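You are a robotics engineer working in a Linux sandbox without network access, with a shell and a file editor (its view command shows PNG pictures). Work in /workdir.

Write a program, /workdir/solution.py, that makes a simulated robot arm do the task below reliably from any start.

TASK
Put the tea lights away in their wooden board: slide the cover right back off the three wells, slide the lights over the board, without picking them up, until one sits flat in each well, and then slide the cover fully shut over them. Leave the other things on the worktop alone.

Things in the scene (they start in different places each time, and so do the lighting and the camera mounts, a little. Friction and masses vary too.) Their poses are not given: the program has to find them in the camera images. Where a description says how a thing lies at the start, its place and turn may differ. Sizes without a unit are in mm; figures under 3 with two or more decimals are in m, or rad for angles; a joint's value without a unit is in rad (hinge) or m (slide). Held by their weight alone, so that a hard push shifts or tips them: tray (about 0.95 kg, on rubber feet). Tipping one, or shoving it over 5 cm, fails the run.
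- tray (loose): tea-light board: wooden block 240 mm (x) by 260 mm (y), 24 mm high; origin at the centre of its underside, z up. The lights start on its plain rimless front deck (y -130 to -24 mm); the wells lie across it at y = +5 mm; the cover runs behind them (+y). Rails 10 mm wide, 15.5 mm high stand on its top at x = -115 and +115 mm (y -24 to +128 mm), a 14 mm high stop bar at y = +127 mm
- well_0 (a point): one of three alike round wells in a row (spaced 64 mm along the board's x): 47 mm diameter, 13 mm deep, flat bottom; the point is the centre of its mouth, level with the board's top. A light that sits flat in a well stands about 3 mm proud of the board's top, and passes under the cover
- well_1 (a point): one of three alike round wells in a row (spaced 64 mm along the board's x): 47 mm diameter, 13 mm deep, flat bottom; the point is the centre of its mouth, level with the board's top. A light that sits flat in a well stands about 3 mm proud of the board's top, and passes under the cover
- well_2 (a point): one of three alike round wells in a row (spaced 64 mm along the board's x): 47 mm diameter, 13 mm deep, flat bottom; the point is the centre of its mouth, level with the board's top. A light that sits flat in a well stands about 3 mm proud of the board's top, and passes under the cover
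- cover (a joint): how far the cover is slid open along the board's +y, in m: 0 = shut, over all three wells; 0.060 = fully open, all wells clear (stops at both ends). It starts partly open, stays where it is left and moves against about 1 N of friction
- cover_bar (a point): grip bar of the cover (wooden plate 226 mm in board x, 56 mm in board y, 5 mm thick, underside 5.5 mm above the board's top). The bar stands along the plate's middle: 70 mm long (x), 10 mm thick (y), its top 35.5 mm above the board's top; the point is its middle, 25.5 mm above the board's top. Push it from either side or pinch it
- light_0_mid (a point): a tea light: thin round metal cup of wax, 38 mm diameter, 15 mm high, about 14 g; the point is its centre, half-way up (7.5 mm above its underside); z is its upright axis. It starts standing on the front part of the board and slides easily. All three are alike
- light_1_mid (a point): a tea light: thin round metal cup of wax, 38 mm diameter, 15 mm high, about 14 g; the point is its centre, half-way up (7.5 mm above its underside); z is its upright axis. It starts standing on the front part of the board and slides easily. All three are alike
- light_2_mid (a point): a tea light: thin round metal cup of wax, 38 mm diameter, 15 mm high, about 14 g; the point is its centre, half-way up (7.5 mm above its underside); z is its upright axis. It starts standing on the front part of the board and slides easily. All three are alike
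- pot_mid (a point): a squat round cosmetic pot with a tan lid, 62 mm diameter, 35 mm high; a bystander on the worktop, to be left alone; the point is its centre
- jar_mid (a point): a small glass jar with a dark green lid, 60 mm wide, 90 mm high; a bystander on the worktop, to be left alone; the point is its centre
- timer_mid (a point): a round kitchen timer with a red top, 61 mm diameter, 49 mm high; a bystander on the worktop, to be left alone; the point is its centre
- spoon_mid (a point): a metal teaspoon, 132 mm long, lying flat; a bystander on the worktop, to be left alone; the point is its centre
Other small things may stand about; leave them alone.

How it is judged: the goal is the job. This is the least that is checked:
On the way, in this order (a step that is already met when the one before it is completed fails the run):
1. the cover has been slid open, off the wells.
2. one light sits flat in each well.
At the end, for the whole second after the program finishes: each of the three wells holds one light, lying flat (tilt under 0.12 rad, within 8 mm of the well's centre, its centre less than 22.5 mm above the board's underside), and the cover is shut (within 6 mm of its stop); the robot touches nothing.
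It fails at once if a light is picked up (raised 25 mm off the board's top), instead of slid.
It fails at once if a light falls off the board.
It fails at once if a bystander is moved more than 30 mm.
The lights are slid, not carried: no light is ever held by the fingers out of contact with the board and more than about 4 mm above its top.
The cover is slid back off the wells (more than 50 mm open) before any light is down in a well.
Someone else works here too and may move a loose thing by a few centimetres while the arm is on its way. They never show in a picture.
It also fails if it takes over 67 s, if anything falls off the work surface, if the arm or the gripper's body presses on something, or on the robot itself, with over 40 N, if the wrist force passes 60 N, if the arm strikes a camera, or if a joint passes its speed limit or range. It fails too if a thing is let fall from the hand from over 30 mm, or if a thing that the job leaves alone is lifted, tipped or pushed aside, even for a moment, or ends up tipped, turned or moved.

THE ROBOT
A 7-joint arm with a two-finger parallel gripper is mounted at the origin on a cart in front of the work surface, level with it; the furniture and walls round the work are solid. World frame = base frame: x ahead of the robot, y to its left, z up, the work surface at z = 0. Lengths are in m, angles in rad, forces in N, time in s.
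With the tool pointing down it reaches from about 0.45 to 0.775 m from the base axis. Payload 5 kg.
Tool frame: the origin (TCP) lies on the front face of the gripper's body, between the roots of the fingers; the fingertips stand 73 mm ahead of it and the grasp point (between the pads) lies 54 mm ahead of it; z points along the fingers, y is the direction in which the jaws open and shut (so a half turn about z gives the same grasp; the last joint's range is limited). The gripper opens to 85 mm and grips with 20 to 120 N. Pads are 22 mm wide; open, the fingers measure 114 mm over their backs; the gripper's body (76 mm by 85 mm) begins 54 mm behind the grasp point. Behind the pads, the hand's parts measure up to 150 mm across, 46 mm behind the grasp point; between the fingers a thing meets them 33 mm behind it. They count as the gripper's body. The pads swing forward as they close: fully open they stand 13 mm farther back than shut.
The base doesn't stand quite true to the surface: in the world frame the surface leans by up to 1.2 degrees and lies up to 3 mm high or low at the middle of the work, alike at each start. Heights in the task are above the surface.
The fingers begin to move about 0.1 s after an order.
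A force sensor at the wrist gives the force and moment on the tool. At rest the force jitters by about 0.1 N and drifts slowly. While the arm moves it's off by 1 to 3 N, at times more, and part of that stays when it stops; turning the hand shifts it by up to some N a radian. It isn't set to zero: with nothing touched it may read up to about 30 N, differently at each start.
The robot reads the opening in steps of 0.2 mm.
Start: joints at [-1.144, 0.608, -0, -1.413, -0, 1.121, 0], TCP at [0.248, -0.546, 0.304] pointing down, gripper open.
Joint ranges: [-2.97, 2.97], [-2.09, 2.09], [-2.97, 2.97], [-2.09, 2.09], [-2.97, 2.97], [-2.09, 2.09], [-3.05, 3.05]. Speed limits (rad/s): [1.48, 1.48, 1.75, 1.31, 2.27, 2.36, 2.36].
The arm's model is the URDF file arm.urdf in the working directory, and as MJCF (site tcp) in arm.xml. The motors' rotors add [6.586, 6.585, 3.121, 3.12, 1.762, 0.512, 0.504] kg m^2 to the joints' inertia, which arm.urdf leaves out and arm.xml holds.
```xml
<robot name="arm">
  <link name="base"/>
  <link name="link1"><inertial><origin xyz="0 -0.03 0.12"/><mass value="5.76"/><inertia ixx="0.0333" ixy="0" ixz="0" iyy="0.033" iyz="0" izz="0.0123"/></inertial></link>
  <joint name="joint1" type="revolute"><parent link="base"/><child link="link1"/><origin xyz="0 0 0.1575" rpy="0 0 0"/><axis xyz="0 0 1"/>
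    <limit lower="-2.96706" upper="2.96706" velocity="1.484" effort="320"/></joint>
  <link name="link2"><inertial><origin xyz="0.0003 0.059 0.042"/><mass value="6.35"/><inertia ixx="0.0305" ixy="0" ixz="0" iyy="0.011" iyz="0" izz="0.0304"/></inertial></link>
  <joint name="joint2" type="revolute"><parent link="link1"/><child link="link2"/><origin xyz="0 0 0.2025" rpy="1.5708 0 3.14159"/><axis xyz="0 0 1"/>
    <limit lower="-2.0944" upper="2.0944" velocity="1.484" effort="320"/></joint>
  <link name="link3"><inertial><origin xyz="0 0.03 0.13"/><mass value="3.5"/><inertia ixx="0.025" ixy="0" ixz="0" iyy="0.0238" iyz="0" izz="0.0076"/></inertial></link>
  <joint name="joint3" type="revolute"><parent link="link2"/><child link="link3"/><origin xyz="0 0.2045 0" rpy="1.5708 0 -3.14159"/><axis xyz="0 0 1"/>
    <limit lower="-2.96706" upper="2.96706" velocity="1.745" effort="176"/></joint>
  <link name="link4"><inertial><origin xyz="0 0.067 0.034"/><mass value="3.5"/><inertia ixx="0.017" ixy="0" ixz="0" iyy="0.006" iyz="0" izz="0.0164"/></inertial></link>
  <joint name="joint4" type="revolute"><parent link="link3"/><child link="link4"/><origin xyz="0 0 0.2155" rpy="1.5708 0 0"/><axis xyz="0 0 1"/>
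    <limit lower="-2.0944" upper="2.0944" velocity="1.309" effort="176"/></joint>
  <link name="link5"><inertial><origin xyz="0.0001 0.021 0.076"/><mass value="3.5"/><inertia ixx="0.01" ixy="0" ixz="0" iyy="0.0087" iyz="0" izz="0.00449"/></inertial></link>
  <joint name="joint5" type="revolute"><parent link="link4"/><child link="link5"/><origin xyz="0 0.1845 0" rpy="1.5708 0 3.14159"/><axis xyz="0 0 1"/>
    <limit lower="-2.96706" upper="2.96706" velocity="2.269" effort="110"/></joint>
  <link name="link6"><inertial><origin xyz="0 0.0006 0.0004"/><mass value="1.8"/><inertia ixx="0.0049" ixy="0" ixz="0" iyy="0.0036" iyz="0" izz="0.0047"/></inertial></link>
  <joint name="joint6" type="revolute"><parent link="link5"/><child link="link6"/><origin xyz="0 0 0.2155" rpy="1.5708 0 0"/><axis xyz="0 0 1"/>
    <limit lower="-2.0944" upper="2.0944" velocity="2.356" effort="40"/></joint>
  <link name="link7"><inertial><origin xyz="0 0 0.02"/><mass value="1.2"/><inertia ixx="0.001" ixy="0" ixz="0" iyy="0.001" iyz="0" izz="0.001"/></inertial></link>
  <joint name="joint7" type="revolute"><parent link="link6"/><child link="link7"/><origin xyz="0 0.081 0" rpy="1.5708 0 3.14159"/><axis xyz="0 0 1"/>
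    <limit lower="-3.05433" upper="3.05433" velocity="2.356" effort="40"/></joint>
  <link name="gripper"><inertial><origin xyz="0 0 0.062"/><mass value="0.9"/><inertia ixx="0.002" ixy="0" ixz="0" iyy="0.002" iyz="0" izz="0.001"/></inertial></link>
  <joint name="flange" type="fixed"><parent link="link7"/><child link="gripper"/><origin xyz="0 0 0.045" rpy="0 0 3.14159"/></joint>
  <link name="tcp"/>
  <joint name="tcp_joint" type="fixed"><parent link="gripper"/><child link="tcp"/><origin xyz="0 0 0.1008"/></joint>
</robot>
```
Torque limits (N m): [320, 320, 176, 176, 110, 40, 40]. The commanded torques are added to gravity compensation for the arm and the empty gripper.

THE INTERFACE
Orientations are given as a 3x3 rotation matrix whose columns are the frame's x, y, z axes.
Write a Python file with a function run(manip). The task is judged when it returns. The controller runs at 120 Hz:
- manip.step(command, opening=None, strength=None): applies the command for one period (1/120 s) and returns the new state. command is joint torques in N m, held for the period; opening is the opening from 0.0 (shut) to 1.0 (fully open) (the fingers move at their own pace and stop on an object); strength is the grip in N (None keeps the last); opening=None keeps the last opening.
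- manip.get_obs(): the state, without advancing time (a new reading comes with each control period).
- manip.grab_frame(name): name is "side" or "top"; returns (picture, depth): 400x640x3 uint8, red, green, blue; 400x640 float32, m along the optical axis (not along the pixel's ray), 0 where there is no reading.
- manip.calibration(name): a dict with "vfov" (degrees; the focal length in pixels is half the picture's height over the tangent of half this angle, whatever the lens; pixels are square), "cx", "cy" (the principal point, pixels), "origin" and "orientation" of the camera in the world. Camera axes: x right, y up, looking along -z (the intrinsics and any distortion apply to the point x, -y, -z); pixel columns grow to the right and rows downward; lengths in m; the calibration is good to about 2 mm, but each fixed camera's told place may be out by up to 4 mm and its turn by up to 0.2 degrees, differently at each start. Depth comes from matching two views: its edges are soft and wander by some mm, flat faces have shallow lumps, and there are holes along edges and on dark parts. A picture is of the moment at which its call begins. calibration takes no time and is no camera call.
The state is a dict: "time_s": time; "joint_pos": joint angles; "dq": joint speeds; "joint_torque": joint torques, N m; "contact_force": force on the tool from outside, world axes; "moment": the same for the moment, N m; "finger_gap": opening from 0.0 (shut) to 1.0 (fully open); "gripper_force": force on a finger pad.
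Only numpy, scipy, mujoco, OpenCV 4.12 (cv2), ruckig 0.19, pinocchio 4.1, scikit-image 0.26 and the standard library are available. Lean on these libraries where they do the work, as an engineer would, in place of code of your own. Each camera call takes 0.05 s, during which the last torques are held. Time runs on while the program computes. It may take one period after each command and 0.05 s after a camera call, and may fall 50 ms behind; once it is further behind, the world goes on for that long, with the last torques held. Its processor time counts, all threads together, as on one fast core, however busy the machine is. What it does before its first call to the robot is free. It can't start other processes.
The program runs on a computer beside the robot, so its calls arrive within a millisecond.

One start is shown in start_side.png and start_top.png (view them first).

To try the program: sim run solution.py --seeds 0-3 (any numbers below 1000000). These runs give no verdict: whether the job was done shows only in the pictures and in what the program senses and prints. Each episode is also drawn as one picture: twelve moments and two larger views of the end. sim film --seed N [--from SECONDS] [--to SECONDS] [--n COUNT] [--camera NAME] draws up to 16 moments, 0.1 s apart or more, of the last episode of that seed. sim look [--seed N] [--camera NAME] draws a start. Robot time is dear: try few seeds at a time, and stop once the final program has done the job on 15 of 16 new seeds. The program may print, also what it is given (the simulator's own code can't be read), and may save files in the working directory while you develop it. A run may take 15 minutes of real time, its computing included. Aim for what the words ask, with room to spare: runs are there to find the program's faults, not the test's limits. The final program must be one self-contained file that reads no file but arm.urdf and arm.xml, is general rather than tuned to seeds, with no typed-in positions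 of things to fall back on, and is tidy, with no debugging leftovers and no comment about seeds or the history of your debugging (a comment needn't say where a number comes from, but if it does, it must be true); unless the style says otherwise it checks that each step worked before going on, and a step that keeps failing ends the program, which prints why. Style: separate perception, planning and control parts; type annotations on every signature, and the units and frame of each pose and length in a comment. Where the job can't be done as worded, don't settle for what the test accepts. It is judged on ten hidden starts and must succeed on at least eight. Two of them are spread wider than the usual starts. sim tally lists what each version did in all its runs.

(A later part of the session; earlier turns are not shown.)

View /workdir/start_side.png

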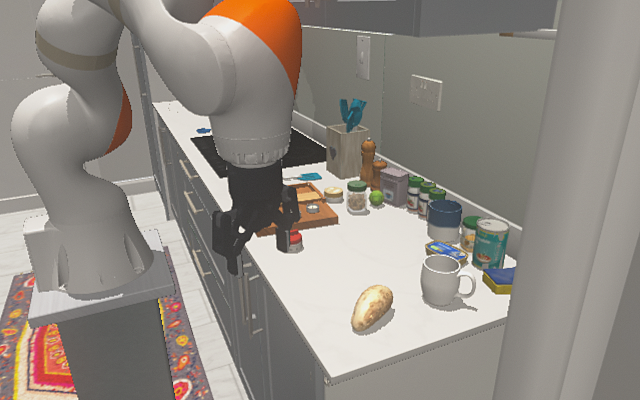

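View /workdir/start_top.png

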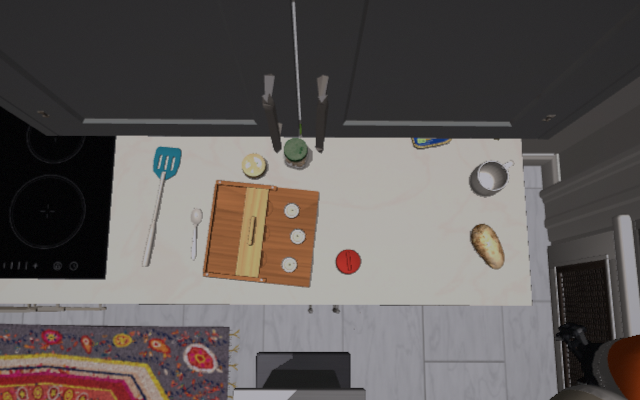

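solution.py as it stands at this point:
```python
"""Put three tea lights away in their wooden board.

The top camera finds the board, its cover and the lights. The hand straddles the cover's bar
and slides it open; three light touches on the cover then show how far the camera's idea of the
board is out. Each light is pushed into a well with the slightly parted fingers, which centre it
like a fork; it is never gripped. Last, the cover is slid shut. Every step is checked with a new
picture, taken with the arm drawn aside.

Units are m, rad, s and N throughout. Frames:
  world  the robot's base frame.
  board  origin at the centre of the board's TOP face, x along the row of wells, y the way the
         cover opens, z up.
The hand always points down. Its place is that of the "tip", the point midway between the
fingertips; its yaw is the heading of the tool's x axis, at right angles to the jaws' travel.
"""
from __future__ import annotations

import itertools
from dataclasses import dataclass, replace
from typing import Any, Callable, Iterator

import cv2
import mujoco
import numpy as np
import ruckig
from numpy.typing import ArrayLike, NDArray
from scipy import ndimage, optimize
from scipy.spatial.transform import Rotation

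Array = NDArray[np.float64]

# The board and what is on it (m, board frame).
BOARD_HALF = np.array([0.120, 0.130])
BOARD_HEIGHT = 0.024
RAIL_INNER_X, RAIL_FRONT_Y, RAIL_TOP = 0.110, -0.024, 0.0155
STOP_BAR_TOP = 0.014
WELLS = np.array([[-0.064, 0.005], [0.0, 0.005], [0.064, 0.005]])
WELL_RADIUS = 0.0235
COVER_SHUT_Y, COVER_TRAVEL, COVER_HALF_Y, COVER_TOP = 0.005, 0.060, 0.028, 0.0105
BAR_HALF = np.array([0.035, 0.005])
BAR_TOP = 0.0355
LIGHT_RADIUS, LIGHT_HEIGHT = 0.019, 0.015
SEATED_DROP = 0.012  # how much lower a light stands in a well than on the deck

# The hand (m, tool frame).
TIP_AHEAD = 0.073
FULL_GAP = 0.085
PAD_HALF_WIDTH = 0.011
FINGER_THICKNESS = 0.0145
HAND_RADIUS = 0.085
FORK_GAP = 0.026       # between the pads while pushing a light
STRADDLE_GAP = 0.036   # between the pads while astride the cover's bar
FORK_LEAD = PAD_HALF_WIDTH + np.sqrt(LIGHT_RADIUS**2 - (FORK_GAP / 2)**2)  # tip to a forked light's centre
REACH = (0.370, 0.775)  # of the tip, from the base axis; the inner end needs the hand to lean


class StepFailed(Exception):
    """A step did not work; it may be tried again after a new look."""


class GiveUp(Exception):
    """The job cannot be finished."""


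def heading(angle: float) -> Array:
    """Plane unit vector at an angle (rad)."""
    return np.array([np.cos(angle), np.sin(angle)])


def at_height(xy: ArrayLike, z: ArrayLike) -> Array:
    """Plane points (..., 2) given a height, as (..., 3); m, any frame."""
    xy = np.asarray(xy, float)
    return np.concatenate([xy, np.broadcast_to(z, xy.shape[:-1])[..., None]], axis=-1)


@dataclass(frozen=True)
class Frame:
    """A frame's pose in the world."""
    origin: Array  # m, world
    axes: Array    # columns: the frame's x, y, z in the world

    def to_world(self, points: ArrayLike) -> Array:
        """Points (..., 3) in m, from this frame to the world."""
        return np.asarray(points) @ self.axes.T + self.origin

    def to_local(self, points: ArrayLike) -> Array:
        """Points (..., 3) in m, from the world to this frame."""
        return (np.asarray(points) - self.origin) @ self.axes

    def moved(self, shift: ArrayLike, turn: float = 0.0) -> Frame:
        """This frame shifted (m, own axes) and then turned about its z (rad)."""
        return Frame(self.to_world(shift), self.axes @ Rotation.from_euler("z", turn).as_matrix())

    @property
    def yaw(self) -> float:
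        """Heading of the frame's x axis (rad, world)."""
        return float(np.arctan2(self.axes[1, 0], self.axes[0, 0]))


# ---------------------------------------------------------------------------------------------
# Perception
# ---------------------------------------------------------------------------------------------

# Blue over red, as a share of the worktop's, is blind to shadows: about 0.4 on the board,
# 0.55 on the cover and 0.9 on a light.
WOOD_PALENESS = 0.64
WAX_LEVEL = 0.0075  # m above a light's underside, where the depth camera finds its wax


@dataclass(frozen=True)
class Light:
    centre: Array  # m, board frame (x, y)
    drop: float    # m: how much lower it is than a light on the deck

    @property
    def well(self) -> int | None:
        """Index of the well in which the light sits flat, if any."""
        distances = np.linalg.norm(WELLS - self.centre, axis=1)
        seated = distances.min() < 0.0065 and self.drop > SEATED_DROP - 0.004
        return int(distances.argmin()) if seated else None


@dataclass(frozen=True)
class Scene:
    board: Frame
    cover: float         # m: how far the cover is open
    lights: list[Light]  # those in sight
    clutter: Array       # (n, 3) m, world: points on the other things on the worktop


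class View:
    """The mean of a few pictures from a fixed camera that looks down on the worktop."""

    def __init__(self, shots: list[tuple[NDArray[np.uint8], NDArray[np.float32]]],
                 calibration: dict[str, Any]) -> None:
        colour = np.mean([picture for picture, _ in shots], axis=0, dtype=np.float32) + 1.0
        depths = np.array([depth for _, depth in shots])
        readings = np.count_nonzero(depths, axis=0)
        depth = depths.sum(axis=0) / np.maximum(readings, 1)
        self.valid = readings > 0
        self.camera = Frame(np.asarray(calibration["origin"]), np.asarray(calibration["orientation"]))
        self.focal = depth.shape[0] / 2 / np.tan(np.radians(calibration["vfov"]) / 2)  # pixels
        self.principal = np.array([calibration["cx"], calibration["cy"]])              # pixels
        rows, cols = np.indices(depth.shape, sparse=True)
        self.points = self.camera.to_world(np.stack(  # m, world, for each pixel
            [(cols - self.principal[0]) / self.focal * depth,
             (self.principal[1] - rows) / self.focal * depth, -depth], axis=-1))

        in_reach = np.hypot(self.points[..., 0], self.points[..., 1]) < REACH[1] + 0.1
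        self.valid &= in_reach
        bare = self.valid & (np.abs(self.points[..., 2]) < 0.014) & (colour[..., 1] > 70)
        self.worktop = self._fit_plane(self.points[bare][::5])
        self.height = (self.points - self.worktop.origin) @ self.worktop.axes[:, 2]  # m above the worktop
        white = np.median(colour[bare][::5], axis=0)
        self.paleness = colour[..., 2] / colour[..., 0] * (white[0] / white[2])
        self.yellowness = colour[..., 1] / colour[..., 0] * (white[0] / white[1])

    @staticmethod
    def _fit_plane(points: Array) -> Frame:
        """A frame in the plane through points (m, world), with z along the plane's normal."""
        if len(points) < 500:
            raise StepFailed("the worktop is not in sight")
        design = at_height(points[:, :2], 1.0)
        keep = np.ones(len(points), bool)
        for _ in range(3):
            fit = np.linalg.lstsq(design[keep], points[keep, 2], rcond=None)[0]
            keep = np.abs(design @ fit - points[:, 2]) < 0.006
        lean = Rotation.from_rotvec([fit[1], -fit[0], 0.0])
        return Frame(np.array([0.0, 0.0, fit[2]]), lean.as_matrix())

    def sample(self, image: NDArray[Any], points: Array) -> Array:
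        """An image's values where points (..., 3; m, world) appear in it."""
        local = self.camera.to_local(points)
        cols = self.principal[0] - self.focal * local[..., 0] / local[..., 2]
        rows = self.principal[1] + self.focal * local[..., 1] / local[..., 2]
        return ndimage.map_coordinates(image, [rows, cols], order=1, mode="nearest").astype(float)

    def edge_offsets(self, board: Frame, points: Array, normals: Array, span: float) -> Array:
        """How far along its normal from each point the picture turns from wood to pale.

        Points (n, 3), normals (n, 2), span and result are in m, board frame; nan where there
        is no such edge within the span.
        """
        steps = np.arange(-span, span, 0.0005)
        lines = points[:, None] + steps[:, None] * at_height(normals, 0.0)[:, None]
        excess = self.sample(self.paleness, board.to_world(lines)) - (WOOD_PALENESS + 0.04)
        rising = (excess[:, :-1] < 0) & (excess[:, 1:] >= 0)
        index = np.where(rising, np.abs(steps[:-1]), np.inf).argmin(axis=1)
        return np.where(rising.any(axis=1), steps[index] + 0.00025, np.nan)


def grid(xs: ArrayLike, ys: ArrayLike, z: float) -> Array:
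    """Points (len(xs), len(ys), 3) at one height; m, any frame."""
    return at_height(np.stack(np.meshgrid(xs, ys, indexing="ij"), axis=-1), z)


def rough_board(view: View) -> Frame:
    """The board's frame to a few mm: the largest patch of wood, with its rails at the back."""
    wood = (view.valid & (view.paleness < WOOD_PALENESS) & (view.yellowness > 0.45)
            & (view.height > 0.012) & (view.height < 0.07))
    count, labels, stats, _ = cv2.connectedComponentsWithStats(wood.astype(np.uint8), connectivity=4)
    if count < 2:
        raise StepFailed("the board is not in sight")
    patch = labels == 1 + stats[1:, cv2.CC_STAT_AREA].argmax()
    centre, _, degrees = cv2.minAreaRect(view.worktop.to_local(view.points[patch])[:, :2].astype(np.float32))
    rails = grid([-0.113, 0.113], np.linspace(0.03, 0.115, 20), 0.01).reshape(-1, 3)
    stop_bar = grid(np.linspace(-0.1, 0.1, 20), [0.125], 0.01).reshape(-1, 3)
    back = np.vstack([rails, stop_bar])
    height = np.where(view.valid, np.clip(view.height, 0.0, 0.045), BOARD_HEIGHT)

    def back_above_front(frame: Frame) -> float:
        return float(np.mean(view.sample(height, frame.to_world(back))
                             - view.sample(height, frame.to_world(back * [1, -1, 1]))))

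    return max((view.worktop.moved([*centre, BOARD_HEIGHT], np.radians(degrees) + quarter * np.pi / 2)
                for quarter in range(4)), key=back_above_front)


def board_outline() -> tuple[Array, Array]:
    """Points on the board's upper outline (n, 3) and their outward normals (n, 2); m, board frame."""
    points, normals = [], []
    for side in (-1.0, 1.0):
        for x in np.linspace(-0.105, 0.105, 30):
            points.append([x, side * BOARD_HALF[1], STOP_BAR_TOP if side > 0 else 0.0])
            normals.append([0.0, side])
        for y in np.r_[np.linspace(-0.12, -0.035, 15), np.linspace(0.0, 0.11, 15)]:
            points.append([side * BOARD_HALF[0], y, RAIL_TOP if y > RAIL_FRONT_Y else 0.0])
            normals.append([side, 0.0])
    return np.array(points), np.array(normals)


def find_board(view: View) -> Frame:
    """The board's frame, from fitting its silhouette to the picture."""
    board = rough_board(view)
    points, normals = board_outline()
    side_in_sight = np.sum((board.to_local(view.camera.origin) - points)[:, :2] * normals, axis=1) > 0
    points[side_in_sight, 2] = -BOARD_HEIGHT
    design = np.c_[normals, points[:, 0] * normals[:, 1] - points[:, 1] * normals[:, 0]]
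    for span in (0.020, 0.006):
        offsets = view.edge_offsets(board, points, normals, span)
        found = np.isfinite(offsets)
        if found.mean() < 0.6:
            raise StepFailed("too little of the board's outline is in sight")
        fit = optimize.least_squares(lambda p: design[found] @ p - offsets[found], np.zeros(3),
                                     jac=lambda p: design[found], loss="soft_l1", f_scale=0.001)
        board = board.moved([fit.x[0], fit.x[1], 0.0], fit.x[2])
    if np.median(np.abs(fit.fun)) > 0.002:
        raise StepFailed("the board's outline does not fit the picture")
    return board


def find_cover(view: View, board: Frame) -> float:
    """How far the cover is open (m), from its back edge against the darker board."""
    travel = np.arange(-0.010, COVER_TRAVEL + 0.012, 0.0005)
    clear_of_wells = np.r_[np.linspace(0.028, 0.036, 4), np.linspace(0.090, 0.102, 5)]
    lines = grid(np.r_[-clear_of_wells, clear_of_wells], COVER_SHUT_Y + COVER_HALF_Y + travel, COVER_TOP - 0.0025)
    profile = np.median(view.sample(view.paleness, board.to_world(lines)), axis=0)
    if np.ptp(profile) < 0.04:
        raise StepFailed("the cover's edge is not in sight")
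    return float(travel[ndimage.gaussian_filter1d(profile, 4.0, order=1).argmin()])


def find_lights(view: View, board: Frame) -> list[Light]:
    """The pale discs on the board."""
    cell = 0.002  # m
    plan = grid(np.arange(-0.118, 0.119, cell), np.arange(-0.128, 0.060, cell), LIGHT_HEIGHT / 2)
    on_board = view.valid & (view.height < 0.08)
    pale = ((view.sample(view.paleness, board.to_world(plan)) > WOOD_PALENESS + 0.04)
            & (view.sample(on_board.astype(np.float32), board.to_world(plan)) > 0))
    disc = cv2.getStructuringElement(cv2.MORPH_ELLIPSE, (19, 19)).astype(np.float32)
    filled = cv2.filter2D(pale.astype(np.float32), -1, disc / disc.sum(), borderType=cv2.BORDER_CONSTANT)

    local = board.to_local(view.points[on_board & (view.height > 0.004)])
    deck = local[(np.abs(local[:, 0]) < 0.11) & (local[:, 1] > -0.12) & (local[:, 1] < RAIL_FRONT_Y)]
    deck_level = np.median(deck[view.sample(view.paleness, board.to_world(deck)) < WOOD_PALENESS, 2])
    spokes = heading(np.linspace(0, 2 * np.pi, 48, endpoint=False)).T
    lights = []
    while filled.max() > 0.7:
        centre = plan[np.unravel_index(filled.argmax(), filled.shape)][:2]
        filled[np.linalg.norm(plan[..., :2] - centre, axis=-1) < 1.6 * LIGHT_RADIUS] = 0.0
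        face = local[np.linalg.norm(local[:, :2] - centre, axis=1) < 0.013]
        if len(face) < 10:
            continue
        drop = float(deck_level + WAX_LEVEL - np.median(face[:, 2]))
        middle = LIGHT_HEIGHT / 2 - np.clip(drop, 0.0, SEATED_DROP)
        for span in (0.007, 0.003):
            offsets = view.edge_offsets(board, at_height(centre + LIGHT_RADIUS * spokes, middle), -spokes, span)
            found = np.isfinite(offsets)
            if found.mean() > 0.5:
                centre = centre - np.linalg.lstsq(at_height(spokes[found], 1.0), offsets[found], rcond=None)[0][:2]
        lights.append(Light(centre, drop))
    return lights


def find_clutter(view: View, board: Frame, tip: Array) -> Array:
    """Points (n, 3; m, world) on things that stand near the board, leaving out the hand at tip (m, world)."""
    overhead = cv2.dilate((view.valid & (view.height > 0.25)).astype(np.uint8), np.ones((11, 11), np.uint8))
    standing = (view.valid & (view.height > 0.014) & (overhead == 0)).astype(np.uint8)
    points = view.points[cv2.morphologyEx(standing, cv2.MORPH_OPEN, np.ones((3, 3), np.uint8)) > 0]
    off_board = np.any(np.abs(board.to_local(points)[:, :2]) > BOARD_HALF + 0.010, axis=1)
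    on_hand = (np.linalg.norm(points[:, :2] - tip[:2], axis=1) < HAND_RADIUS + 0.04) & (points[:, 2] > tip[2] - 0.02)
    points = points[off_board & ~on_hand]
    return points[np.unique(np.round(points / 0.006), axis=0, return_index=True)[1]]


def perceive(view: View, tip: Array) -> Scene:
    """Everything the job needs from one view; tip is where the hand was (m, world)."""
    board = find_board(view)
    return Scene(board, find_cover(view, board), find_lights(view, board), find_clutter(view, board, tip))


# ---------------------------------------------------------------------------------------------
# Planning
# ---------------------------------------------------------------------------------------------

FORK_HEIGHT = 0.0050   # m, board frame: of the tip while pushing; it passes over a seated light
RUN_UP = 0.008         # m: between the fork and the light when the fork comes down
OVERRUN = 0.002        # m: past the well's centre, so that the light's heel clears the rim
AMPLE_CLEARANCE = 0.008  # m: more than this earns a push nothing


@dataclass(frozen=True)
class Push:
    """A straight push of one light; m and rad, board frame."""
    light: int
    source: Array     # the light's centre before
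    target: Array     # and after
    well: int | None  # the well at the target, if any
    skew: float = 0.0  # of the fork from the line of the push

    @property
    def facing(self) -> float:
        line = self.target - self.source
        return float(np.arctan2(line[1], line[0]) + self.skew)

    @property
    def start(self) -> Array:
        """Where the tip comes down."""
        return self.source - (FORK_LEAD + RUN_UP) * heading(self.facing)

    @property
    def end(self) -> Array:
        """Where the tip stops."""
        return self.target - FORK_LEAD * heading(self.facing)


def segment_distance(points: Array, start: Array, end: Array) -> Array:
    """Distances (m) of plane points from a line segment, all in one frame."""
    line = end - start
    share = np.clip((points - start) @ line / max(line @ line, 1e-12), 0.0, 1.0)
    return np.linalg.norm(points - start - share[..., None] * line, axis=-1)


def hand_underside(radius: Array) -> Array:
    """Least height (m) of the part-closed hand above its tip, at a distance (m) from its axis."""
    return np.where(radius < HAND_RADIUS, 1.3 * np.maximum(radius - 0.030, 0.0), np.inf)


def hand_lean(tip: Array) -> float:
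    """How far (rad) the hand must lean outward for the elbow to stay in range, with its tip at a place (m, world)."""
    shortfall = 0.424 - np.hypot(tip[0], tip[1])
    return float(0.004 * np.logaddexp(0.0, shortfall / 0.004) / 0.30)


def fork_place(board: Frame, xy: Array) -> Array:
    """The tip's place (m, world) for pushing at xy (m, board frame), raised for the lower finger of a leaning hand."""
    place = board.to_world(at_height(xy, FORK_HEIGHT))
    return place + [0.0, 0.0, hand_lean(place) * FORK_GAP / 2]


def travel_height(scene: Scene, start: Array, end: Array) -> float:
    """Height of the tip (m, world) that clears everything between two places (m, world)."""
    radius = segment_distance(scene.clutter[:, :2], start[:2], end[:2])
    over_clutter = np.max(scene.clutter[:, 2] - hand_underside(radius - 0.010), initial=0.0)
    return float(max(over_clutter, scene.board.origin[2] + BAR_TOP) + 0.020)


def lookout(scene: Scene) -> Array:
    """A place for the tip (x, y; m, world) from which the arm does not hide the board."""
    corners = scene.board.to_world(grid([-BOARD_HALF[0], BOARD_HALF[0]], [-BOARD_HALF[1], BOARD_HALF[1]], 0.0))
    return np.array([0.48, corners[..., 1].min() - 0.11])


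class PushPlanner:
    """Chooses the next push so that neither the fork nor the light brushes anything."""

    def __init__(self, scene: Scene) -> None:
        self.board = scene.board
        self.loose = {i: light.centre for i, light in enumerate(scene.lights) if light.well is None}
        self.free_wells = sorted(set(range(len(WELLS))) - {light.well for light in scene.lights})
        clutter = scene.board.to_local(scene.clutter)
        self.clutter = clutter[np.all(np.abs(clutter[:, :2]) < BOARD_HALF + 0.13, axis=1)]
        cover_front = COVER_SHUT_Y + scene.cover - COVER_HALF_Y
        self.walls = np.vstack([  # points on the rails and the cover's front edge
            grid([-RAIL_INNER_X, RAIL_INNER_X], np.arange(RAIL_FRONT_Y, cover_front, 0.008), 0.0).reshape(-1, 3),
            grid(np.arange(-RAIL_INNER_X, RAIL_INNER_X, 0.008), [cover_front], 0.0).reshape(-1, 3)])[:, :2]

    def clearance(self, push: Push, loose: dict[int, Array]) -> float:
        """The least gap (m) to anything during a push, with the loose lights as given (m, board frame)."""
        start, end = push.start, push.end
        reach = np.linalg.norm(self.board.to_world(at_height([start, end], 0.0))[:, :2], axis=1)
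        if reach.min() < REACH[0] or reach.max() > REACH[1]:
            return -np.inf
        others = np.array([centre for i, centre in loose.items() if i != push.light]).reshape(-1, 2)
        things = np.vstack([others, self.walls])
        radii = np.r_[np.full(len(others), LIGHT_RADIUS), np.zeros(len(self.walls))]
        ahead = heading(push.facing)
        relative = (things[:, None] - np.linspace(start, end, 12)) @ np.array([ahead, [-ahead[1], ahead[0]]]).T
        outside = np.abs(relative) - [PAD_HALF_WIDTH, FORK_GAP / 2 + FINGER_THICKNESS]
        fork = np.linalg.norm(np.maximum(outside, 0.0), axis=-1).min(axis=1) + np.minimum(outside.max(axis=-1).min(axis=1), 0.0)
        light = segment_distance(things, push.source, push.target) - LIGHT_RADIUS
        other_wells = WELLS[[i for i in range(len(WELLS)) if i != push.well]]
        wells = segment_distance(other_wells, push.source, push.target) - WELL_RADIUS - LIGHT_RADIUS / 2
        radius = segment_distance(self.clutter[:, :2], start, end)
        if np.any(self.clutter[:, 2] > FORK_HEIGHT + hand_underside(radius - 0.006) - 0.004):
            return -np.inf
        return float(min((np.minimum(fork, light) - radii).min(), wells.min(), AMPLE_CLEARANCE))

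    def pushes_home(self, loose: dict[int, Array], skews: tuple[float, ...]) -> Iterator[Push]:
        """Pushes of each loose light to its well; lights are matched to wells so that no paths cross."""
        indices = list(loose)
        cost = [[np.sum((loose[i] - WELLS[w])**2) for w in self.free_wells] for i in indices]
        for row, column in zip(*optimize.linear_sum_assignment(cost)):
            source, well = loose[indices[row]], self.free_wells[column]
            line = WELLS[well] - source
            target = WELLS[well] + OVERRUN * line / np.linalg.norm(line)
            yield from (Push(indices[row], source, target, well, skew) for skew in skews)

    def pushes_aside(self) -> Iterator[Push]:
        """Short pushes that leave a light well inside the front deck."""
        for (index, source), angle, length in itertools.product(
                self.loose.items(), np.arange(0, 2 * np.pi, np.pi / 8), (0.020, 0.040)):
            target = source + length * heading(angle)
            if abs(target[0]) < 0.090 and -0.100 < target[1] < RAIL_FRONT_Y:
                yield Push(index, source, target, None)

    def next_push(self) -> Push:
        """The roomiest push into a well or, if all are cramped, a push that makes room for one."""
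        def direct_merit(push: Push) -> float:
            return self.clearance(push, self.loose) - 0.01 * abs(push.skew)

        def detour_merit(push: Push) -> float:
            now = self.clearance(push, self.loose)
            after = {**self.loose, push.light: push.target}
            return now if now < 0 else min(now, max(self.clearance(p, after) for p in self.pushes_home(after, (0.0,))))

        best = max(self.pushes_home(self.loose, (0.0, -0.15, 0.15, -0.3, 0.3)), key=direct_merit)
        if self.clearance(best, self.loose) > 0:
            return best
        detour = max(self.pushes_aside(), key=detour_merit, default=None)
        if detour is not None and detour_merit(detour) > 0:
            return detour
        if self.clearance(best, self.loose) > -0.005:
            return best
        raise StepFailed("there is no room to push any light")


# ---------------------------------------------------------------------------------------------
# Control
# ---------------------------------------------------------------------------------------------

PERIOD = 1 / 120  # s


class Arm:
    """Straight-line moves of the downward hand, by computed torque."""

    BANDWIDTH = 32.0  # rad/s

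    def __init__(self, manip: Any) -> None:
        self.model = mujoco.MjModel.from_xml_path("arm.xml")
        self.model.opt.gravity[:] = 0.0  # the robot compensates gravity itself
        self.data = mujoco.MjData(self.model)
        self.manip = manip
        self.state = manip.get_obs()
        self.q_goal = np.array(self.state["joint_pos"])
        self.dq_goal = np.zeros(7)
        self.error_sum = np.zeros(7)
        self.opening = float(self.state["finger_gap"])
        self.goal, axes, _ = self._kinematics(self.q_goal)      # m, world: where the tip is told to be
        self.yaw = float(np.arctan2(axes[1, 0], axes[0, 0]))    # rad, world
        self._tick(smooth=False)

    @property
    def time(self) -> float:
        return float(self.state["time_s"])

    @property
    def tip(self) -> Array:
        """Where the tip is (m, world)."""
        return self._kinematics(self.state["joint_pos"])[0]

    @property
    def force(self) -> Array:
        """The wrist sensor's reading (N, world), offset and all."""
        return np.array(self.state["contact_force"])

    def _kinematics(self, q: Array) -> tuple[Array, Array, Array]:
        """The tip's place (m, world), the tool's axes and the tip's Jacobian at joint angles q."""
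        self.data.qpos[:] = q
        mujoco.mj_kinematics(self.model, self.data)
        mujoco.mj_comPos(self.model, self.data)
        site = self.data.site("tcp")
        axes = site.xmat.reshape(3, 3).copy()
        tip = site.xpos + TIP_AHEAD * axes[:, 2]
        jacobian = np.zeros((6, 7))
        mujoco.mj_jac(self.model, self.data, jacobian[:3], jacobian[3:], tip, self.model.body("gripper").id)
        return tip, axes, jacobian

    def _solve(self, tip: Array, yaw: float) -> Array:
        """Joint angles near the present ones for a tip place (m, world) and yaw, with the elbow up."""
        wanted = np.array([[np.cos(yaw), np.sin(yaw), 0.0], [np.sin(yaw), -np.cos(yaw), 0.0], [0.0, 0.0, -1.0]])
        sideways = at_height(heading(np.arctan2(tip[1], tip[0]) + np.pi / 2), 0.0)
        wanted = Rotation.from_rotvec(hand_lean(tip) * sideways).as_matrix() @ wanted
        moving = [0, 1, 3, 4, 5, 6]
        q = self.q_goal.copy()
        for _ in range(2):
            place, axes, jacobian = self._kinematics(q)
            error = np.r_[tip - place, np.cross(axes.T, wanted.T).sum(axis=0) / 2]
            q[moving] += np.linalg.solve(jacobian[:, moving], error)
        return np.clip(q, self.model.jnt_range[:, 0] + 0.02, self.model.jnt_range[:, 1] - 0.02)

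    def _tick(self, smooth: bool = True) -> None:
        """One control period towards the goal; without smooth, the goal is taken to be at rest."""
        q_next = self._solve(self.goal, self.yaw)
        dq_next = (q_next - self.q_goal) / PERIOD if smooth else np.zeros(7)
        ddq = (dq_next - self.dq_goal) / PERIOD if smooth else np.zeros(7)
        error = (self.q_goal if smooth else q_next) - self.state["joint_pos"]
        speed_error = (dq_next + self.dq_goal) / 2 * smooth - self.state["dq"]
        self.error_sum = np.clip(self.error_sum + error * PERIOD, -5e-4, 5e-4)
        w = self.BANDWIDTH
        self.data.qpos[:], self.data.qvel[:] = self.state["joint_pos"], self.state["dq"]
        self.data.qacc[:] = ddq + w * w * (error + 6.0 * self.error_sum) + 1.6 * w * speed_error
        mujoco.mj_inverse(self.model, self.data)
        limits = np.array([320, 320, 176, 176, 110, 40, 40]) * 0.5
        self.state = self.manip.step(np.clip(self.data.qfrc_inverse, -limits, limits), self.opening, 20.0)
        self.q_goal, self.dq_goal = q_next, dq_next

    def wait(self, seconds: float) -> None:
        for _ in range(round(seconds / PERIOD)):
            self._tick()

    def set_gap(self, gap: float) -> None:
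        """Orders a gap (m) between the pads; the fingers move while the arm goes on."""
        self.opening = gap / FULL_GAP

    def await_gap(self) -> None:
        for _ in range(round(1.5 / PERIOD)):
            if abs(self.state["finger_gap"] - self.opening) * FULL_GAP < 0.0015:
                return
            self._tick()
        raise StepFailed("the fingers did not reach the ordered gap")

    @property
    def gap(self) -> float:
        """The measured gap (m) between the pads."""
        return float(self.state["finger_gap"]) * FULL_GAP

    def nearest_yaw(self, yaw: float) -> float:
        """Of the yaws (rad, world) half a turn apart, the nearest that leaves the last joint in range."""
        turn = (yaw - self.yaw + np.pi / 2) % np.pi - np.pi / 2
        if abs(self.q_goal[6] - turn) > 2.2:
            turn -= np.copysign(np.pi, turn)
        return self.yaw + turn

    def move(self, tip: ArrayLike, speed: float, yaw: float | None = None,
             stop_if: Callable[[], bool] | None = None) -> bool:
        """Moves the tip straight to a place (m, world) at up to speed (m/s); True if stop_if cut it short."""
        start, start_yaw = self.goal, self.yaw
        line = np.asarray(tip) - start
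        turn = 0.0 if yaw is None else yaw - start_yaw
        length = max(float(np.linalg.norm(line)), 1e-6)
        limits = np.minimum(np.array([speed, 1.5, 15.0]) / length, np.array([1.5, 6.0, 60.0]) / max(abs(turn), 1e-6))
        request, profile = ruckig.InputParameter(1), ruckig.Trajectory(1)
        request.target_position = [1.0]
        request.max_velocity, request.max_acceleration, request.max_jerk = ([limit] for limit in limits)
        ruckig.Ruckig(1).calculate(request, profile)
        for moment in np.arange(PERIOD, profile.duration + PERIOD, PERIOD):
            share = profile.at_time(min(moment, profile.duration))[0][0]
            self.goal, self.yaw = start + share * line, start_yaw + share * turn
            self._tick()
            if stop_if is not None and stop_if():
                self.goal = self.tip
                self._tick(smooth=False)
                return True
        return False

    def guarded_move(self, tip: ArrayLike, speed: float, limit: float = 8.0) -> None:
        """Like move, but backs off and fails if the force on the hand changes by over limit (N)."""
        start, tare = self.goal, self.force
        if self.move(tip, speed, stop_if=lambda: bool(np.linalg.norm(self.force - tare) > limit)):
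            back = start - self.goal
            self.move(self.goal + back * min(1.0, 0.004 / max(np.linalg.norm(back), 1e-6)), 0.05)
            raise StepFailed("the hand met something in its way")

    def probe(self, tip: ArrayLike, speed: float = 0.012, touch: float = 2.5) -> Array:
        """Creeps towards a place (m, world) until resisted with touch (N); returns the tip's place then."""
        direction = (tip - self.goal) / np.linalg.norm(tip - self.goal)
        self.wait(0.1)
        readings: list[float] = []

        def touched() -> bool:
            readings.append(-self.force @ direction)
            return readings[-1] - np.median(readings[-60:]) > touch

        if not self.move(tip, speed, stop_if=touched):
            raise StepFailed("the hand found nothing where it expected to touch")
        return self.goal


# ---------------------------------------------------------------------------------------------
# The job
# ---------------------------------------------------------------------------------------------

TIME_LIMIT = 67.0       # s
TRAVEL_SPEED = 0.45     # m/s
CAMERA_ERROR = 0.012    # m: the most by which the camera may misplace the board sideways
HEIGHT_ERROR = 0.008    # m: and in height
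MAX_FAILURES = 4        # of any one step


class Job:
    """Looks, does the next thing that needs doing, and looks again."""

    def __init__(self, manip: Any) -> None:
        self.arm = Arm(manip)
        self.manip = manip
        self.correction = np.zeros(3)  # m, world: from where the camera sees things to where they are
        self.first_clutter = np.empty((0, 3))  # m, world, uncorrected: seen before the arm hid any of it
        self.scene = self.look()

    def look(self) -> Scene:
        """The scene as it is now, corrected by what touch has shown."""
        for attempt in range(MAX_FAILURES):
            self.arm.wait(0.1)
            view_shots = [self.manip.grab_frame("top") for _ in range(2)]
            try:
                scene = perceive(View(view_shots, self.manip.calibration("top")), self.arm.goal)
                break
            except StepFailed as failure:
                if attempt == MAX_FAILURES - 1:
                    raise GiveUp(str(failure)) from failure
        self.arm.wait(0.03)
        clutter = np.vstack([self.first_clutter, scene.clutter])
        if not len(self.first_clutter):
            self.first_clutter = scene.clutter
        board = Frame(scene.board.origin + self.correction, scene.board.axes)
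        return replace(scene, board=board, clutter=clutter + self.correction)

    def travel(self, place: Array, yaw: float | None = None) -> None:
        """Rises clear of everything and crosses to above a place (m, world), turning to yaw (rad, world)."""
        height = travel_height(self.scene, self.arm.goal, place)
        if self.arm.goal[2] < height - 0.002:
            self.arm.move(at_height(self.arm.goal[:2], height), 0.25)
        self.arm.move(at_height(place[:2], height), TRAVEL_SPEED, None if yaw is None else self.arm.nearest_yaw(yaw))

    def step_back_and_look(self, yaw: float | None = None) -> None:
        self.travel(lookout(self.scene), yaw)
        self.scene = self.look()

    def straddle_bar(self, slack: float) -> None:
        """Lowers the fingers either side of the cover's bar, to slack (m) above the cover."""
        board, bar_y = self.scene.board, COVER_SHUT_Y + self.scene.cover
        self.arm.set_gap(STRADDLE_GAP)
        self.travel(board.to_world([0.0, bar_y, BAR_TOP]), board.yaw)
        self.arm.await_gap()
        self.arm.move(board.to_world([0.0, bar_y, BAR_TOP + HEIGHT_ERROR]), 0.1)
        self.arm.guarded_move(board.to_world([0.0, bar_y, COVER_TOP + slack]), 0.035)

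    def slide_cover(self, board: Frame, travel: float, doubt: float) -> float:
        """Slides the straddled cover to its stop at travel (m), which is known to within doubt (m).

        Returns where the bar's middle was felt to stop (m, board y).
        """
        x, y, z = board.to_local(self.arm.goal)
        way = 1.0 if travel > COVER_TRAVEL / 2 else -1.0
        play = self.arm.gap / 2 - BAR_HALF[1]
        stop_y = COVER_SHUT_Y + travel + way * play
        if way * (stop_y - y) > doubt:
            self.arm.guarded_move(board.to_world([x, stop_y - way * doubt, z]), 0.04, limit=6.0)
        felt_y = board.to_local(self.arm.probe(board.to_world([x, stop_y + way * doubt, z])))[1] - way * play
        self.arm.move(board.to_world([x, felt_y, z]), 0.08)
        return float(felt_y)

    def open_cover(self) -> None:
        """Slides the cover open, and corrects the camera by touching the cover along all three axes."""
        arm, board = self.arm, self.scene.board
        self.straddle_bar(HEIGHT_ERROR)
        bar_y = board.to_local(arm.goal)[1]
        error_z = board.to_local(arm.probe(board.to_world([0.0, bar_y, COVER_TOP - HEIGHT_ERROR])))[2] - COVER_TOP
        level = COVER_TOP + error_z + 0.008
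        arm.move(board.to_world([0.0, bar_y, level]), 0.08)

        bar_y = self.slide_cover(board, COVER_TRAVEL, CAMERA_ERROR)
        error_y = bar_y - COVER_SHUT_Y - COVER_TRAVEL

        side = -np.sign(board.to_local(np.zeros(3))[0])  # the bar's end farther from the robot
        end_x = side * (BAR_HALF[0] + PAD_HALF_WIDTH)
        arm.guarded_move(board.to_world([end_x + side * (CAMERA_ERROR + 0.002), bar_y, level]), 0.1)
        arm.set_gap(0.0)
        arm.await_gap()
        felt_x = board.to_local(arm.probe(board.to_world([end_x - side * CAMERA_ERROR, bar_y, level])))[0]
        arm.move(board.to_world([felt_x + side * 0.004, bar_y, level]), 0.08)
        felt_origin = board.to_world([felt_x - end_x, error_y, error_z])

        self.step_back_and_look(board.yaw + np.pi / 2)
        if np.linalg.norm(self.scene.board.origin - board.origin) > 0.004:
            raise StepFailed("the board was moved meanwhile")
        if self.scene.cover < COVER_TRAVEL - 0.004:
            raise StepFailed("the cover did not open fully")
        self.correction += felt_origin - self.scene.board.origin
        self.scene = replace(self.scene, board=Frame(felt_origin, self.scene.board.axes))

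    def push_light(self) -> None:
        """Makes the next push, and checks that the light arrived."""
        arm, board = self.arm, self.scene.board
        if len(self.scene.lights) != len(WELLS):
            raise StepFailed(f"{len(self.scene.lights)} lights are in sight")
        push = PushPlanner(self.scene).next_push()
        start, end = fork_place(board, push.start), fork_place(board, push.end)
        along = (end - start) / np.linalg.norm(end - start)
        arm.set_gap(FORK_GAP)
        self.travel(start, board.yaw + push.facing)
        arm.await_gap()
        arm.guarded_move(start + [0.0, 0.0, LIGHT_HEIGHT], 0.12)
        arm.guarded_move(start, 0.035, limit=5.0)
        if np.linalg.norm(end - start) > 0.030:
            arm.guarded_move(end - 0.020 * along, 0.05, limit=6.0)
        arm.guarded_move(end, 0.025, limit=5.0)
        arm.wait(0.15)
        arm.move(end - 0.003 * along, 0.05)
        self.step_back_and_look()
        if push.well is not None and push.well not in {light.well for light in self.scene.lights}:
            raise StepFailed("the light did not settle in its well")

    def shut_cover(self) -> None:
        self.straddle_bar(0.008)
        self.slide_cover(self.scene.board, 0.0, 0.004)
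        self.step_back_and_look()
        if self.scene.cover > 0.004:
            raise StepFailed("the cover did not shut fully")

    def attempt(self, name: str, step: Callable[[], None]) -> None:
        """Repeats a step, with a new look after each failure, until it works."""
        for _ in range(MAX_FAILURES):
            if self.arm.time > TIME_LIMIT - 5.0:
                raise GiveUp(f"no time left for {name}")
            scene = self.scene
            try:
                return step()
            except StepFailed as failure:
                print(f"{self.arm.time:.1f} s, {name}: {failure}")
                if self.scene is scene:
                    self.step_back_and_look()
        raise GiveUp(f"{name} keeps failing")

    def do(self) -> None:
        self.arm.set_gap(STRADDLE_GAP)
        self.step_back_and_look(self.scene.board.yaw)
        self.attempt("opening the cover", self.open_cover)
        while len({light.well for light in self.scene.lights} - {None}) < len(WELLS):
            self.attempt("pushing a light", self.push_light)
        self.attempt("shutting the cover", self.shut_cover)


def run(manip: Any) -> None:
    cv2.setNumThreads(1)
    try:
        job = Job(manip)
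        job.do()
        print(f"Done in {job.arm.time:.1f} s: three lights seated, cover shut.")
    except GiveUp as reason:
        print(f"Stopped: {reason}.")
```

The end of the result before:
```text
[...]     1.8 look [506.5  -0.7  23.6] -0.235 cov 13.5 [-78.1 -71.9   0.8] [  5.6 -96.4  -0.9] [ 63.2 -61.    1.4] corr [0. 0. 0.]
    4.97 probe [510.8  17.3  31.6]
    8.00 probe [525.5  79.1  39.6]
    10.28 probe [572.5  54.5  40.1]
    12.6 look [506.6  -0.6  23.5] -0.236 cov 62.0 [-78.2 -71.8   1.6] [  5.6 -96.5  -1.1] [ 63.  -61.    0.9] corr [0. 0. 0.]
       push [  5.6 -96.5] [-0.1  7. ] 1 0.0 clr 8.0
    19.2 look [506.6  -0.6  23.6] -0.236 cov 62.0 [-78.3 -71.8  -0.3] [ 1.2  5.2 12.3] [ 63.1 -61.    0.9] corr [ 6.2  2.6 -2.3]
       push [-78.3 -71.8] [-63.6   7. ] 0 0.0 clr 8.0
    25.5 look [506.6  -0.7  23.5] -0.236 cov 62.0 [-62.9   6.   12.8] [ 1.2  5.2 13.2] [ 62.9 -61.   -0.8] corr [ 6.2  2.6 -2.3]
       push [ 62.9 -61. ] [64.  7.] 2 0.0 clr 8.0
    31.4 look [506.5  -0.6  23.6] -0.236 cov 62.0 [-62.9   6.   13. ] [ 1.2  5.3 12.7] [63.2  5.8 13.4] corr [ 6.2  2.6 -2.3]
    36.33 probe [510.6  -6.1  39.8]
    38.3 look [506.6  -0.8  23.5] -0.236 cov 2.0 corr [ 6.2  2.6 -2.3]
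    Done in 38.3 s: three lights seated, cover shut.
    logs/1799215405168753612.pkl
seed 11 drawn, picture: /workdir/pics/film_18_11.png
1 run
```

```bash
cd /workdir; python - <<'E'
s=open('solution.py').read()
def R(a,b):
    global s
    assert s.count(a)==1,a
    s=s.replace(a,b)
def B(a,b,new):
    global s
    i=s.index(a);j=s.index(b,i)
    s=s[:i]+new+s[j:]
R("COVER_SHUT_Y, COVER_TRAVEL, COVER_HALF_Y, COVER_TOP = 0.005, 0.060, 0.028, 0.0105",
  "COVER_SHUT_Y = 0.006  # of the shut cover's middle\nCOVER_TRAVEL, COVER_HALF_Y, COVER_TOP = 0.060, 0.028, 0.0105")
R("SEATED_DROP = 0.012  # how much lower a light stands in a well than on the deck\n","")
R("WELL_RADIUS = 0.0235","WELL_RADIUS, WELL_DEPTH = 0.0235, 0.013")
R("0.0, SEATED_DROP)","0.0, WELL_DEPTH)")
R("lower it is than a light on the deck\n","lower it is than a light on the deck\n    tilt: float    # rad\n")
R("self.drop > SEATED_DROP - 0.004","self.drop > WELL_DEPTH / 2 and self.tilt < 0.2")
R("Light(centre, drop)","Light(centre, drop, float(np.arctan(np.linalg.norm(slope))))")
R("        middle = LIGHT_HEIGHT / 2","        slope = np.linalg.lstsq(at_height(face[:, :2], 1.0), face[:, 2], rcond=None)[0][:2]\n        middle = LIGHT_HEIGHT / 2")
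R("REACH = (0.370","""# Rows: from this height above the tip, the fork's half sizes along the tool's x and y.
FORK_TIERS = np.array([[0.0, PAD_HALF_WIDTH, FORK_GAP / 2 + FINGER_THICKNESS],
                       [0.030, 0.022, 0.060],
                       [0.058, 0.045, 0.075]])
REACH = (0.370""")
B("def find_clutter(","# ----",'''def find_clutter(view: View, board: Frame, tip: Array, earlier: Array) -> Array:
    """Points (n, 3) on the other things that stand on the worktop; all in m, world.

    Leaves out the hand at tip, and keeps those earlier points that the arm may now be hiding.
    """
    overhead = cv2.dilate((view.valid & (view.height > 0.25)).astype(np.uint8), np.ones((11, 11), np.uint8))
    standing = (view.valid & (view.height > 0.014) & (overhead == 0)).astype(np.uint8)
    points = view.points[cv2.morphologyEx(standing, cv2.MORPH_OPEN, np.ones((3, 3), np.uint8)) > 0]
    on_hand = (np.linalg.norm(points[:, :2] - tip[:2], axis=1) < HAND_RADIUS + 0.04) & (points[:, 2] > tip[2] - 0.02)
    hidden = view.sample(view.height, earlier) > earlier[:, 2] + 0.01
    points = np.vstack([points[~on_hand], earlier[hidden]])
    points = points[np.any(np.abs(board.to_local(points)[:, :2]) > BOARD_HALF + 0.010, axis=1)]
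    return points[np.unique(np.round(points / 0.006), axis=0, return_index=True)[1]]


def perceive(view: View, tip: Array, earlier_clutter: Array) -> Scene:
    """Everything the job needs from one view; tip and earlier_clutter (m, world) as for find_clutter."""
    board = find_board(view)
    return Scene(board, find_cover(view, board), find_lights(view, board),
                 find_clutter(view, board, tip, earlier_clutter))


''')
R("""        return self.target - FORK_LEAD * heading(self.facing)
""",'''        return self.target - FORK_LEAD * heading(self.facing)

    def gaps(self, points: Array, half_sizes: Array) -> Array:
        """Least distances of plane points (n, 2) from a rectangle carried by the fork; negative inside it."""
        ahead = heading(self.facing)
        relative = (points - np.linspace(self.start, self.end, 12)[:, None]) @ np.array([ahead, [-ahead[1], ahead[0]]]).T
        outside = np.abs(relative) - half_sizes
        return (np.linalg.norm(np.maximum(outside, 0.0), axis=-1) + np.minimum(outside.max(axis=-1), 0.0)).min(axis=0)
''')
R("""        self.clutter = clutter[np.all(np.abs(clutter[:, :2]) < BOARD_HALF + 0.13, axis=1)]
""","""        clutter = clutter[np.all(np.abs(clutter[:, :2]) < BOARD_HALF + 0.11, axis=1) & (clutter[:, 2] > 0.0)]
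        self.clutter = clutter[:, :2]
        self.fork_at_clutter = FORK_TIERS[np.searchsorted(FORK_TIERS[:, 0], clutter[:, 2]) - 1, 1:]
""")
B("        start, end = push.start, push.end\n","    def pushes_home",'''        reach = np.linalg.norm(self.board.to_world(at_height([push.start, push.end], 0.0))[:, :2], axis=1)
        if reach.min() < REACH[0] or reach.max() > REACH[1]:
            return -np.inf
        if np.any(push.gaps(self.clutter, self.fork_at_clutter) < CLUTTER_MARGIN):
            return -np.inf
        others = np.array([centre for i, centre in loose.items() if i != push.light]).reshape(-1, 2)
        things = np.vstack([others, self.walls])
        radii = np.r_[np.full(len(others), LIGHT_RADIUS), np.zeros(len(self.walls))]
        fork = push.gaps(things, FORK_TIERS[0, 1:])
        light = segment_distance(things, push.source, push.target) - LIGHT_RADIUS
        other_wells = WELLS[[i for i in range(len(WELLS)) if i != push.well]]
        wells = segment_distance(other_wells, push.source, push.target) - WELL_RADIUS - LIGHT_RADIUS / 2
        return float(min((np.minimum(fork, light) - radii).min(), wells.min(), AMPLE_CLEARANCE))

''')
R("earns a push nothing\n","earns a push nothing\nCLUTTER_MARGIN = 0.008   # m: the least gap between the hand and a thing that is to be left alone\n")
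B("        self.first_clutter = np.empty","    def travel(",'''        self.corrected = False
        self.seen_clutter = np.empty((0, 3))  # m, world, uncorrected
        self.scene = self.look()

    def look(self) -> Scene:
        """The scene as it is now, corrected by what touch has shown."""
        for _ in range(MAX_FAILURES):
            self.arm.wait(0.1)
            shots = [self.manip.grab_frame("top") for _ in range(2)]
            try:
                scene = perceive(View(shots, self.manip.calibration("top")), self.arm.goal, self.seen_clutter)
            except StepFailed as failure:
                print(f"{self.arm.time:.1f} s, looking: {failure}")
                continue
            self.arm.wait(0.03)
            self.seen_clutter = scene.clutter
            return scene.shifted(self.correction)
        raise GiveUp("looking keeps failing")

''')
R("""on the other things on the worktop

""",'''on the other things on the worktop

    @property
    def filled_wells(self) -> set[int]:
        return {light.well for light in self.lights if light.well is not None}

    def shifted(self, shift: Array) -> Scene:
        """The whole scene moved by shift (m, world)."""
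        return replace(self, board=Frame(self.board.origin + shift, self.board.axes), clutter=self.clutter + shift)

''')
R("- {light.well for light in scene.lights})","- scene.filled_wells)")
R("not in {light.well for light in self.scene.lights}:","not in self.scene.filled_wells:")
R("""        self.correction += felt_origin - self.scene.board.origin
        self.scene = replace(self.scene, board=Frame(felt_origin, self.scene.board.axes))
""","""        shift = felt_origin - self.scene.board.origin
        self.scene, self.correction, self.corrected = self.scene.shifted(shift), self.correction + shift, True
""")
R("self.scene.cover < COVER_TRAVEL - 0.004","self.scene.cover < COVER_TRAVEL - COVER_TOLERANCE")
R("""self.scene.cover > 0.004:
            raise StepFailed("the cover did not shut fully")
""","""self.scene.cover > COVER_TOLERANCE:
            raise StepFailed("the cover did not shut fully")
        self.finished = True
""")
R("    def shut_cover(self) -> None:\n",'    def shut_cover(self) -> None:\n        """Slides the cover shut, and checks that it is."""\n')
R("        self.corrected = False\n","        self.corrected = False\n        self.finished = False\n")
R("MAX_FAILURES = 4 ","COVER_TOLERANCE = 0.004  # m: from a stop, for the cover to count as being at it\nMAX_FAILURES = 4 ")
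B("    def attempt(","def run(",'''    def next_step(self) -> tuple[str, Callable[[], None]]:
        if not self.corrected or self.scene.cover < COVER_TRAVEL - 2 * COVER_TOLERANCE:
            return "opening the cover", self.open_cover
        if len(self.scene.filled_wells) < len(WELLS):
            return "pushing a light", self.push_light
        return "shutting the cover", self.shut_cover

    def do(self) -> None:
        self.arm.set_gap(STRADDLE_GAP)
        self.step_back_and_look(self.scene.board.yaw)
        failures: Counter[str] = Counter()
        while not self.finished:
            name, step = self.next_step()
            if self.arm.time > TIME_LIMIT - 5.0:
                raise GiveUp(f"no time is left for {name}")
            scene_before = self.scene
            try:
                step()
            except StepFailed as failure:
                print(f"{self.arm.time:.1f} s, {name}: {failure}")
                if self.scene is scene_before:
                    self.arm.let_go()
                    self.step_back_and_look()
                failures[name] += 1
                if failures[name] == MAX_FAILURES:
                    raise GiveUp(f"{name} keeps failing") from failure


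''')
R("import itertools\n","import itertools\nfrom collections import Counter\n")
B("    def await_gap(","    @property\n    def gap",'''    def await_gap(self) -> None:
        for _ in range(round(1.0 / PERIOD)):
            if abs(self.gap - self.opening * FULL_GAP) < 0.0015:
                return
            self._tick()
        raise StepFailed("the fingers did not reach the ordered gap")

    def let_go(self) -> None:
        """Parts the fingers if something has stopped them from closing."""
        if self.gap > self.opening * FULL_GAP + 0.0015:
            self.set_gap(min(self.gap + 0.020, FULL_GAP))
            self.wait(0.4)

''')
open('solution.py','w').write(s)
E
sed -i 's/np.r_\[l.centre,l.drop\]\*1e3/np.r_[l.centre,l.drop,l.tilt*.1]*1e3/' hook.txt
cat > t3.py <<'E'
import pickle,glob,numpy as np,solution as S,time
from dataclasses import replace
np.set_printoptions(precision=3,suppress=True,linewidth=200)
A=[]
for f in sorted(glob.glob('logs/*')):
    L,SH=pickle.load(open(f,'rb'));cl=np.empty((0,3));N=[]
    for i,sh in enumerate(SH):
        sc=S.perceive(S.View(*sh),np.array([.248,-.546,.23]) if i==0 else np.r_[S.lookout(sc),.078],cl);cl=sc.clutter;N.append(len(cl))
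        A+=[(l.drop*1e3,l.tilt) for l in sc.lights]
        if i==2: base=sc
    print(N)
A=np.array(A)
for m in (A[:,0]<6,A[:,0]>=6): print(m.sum(),A[m].min(0),A[m].mean(0),A[m].max(0))
rng=np.random.default_rng(0)
for name,gen in (('wide',lambda:np.c_[np.array([-64,0,64])+rng.uniform(-30,30,3),rng.uniform(-108,-42,3)]),('any',lambda:np.c_[rng.uniform(-95,95,3),rng.uniform(-108,-42,3)])):
  res=[];T=0
  for k in range(150):
    while True:
        P=gen()/1e3
        if min(np.linalg.norm(P[i]-P[j]) for i in range(3) for j in range(i))>.041:break
    ls=[S.Light(p,0,0) for p in P];n=0;mc=1
    try:
        while n<8 and any(l.well is None for l in ls):
            t=time.process_time();pl=S.PushPlanner(replace(base,lights=ls));p=pl.next_push();T=max(T,time.process_time()-t);mc=min(mc,pl.clearance(p,pl.loose))
            ls[p.light]=S.Light(p.target,.013*(p.well is not None),0);n+=1
    except S.StepFailed: n=99;print((P*1e3).round())
    res.append((n,mc))
  res=np.array(res);print(name,np.unique(res[:,0],return_counts=True),np.percentile(res[:,1],[0,5,25,50])*1e3,T)
E
python t3.py
```

```text
[1851, 1848, 1849, 1824, 1840, 1845, 1855]
[1555, 1561, 1639, 1590, 1565, 1577, 1593]
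[1892, 1866, 1880, 1824, 1807, 1862, 1855]
[1660, 1622, 1531, 1522, 1536, 1584, 1647]
[1499, 1551, 1553, 1549, 1565, 1593, 1549]
[1869, 1812, 1825, 1823, 1837, 1850, 1841]
72 [-2.891  0.011] [-0.03   0.084] [2.344 0.185]
36 [9.159 0.01 ] [12.375  0.083] [14.046  0.191]
[[ -37. -106.]
 [ -28.  -64.]
 [  38.  -93.]]
[[-83. -71.]
 [ 16. -95.]
 [ 35. -57.]]
[[ -58. -108.]
 [ -28.  -76.]
 [  54.  -68.]]
[[-77. -99.]
 [ 16. -91.]
 [ 35. -51.]]
[[ -46.  -68.]
 [ -15.  -98.]
 [  38. -105.]]
wide (array([ 3.,  4., 99.]), array([137,   8,   5])) [-3.473  0.955  5.313  7.464] 0.11948135499999957
[[  1. -45.]
 [ 87. -96.]
 [ 74. -53.]]
[[ 94. -47.]
 [ 42. -61.]
 [-30. -86.]]
[[-37. -49.]
 [ 79. -98.]
 [-59. -88.]]
[[ 14. -56.]
 [-74. -83.]
 [-46. -47.]]
[[-94. -45.]
 [ 50. -47.]
 [ 24. -80.]]
[[-61. -93.]
 [-47. -53.]
 [ 64. -59.]]
[[  42. -104.]
 [  48.  -62.]
 [ -21.  -44.]]
[[  30. -100.]
 [ -51.  -61.]
 [   7.  -64.]]
[[-36. -85.]
 [-82. -97.]
 [  1. -60.]]
[[-36. -55.]
 [-62. -89.]
 [ 27. -76.]]
[[  62.  -73.]
 [  39. -107.]
 [ -45.  -52.]]
[[ 55. -92.]
 [ 50. -47.]
 [-83. -73.]]
[[ 71. -97.]
 [-23. -99.]
 [ 39. -66.]]
[[  51. -101.]
 [  30.  -62.]
 [  74.  -62.]]
[[  64.  -44.]
 [  20. -101.]
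 [  68.  -87.]]
[[-39. -49.]
 [-50. -95.]
 [ 46. -61.]]
[[ -4. -66.]
 [ 52. -55.]
 [ 32. -94.]]
any (array([ 3.,  4.,  5., 99.]), array([109,  22,   2,  17])) [-3.684  0.17   3.678  6.812] 0.13917858099999947
```

```bash
cd /workdir; cat > t4.py <<'E'
import pickle,glob,numpy as np,solution as S
from dataclasses import replace
np.set_printoptions(precision=1,suppress=True,linewidth=200)
L,SH=pickle.load(open(sorted(glob.glob('logs/*'))[-1],'rb'))
base=replace(S.perceive(S.View(*SH[0]),np.array([.248,-.546,.23]),np.empty((0,3))),cover=.06)
for P in ([[-37,-106],[-28,-64],[64,5]],[[-64,5],[16,-95],[35,-57]]):
    ls=[S.Light(np.array(p)/1e3,.013*(p[1]==5),0) for p in P]
    pl=S.PushPlanner(replace(base,lights=ls));print(P)
    for p in pl.pushes_aside():
        c=pl.clearance(p,pl.loose)
        if c>-.003 or c==-np.inf:
            a={**pl.loose,p.light:p.target};print(p.light,p.target*1e3,round(c*1e3,1),[round(pl.clearance(q,a)*1e3,1) for q in pl.pushes_home(a,(0,))])
print(pl.clutter[pl.clutter[:,1]<-.13].max(0)*1e3,pl.clutter[pl.clutter[:,1]<-.13].min(0)*1e3)
E
python t4.py
```

```text
[[-37, -106], [-28, -64], [64, 5]]
0 [-18.5 -98.3] -2.4 [-27.7, -28.0]
0 [-51.1 -91.9] -1.8 [-19.9, -28.3]
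1 [-46.5 -71.7] -2.4 [-25.3, -27.3]
1 [-13.9 -78.1] -1.8 [-17.4, -28.3]
[[-64, 5], [16, -95], [35, -57]]
1 [ 36. -95.] -2.4 [-26.8, -28.7]
2 [ 15. -57.] -2.4 [-29.2, -25.7]
[ -10.1 -202. ] [ -66.2 -238.8]
```

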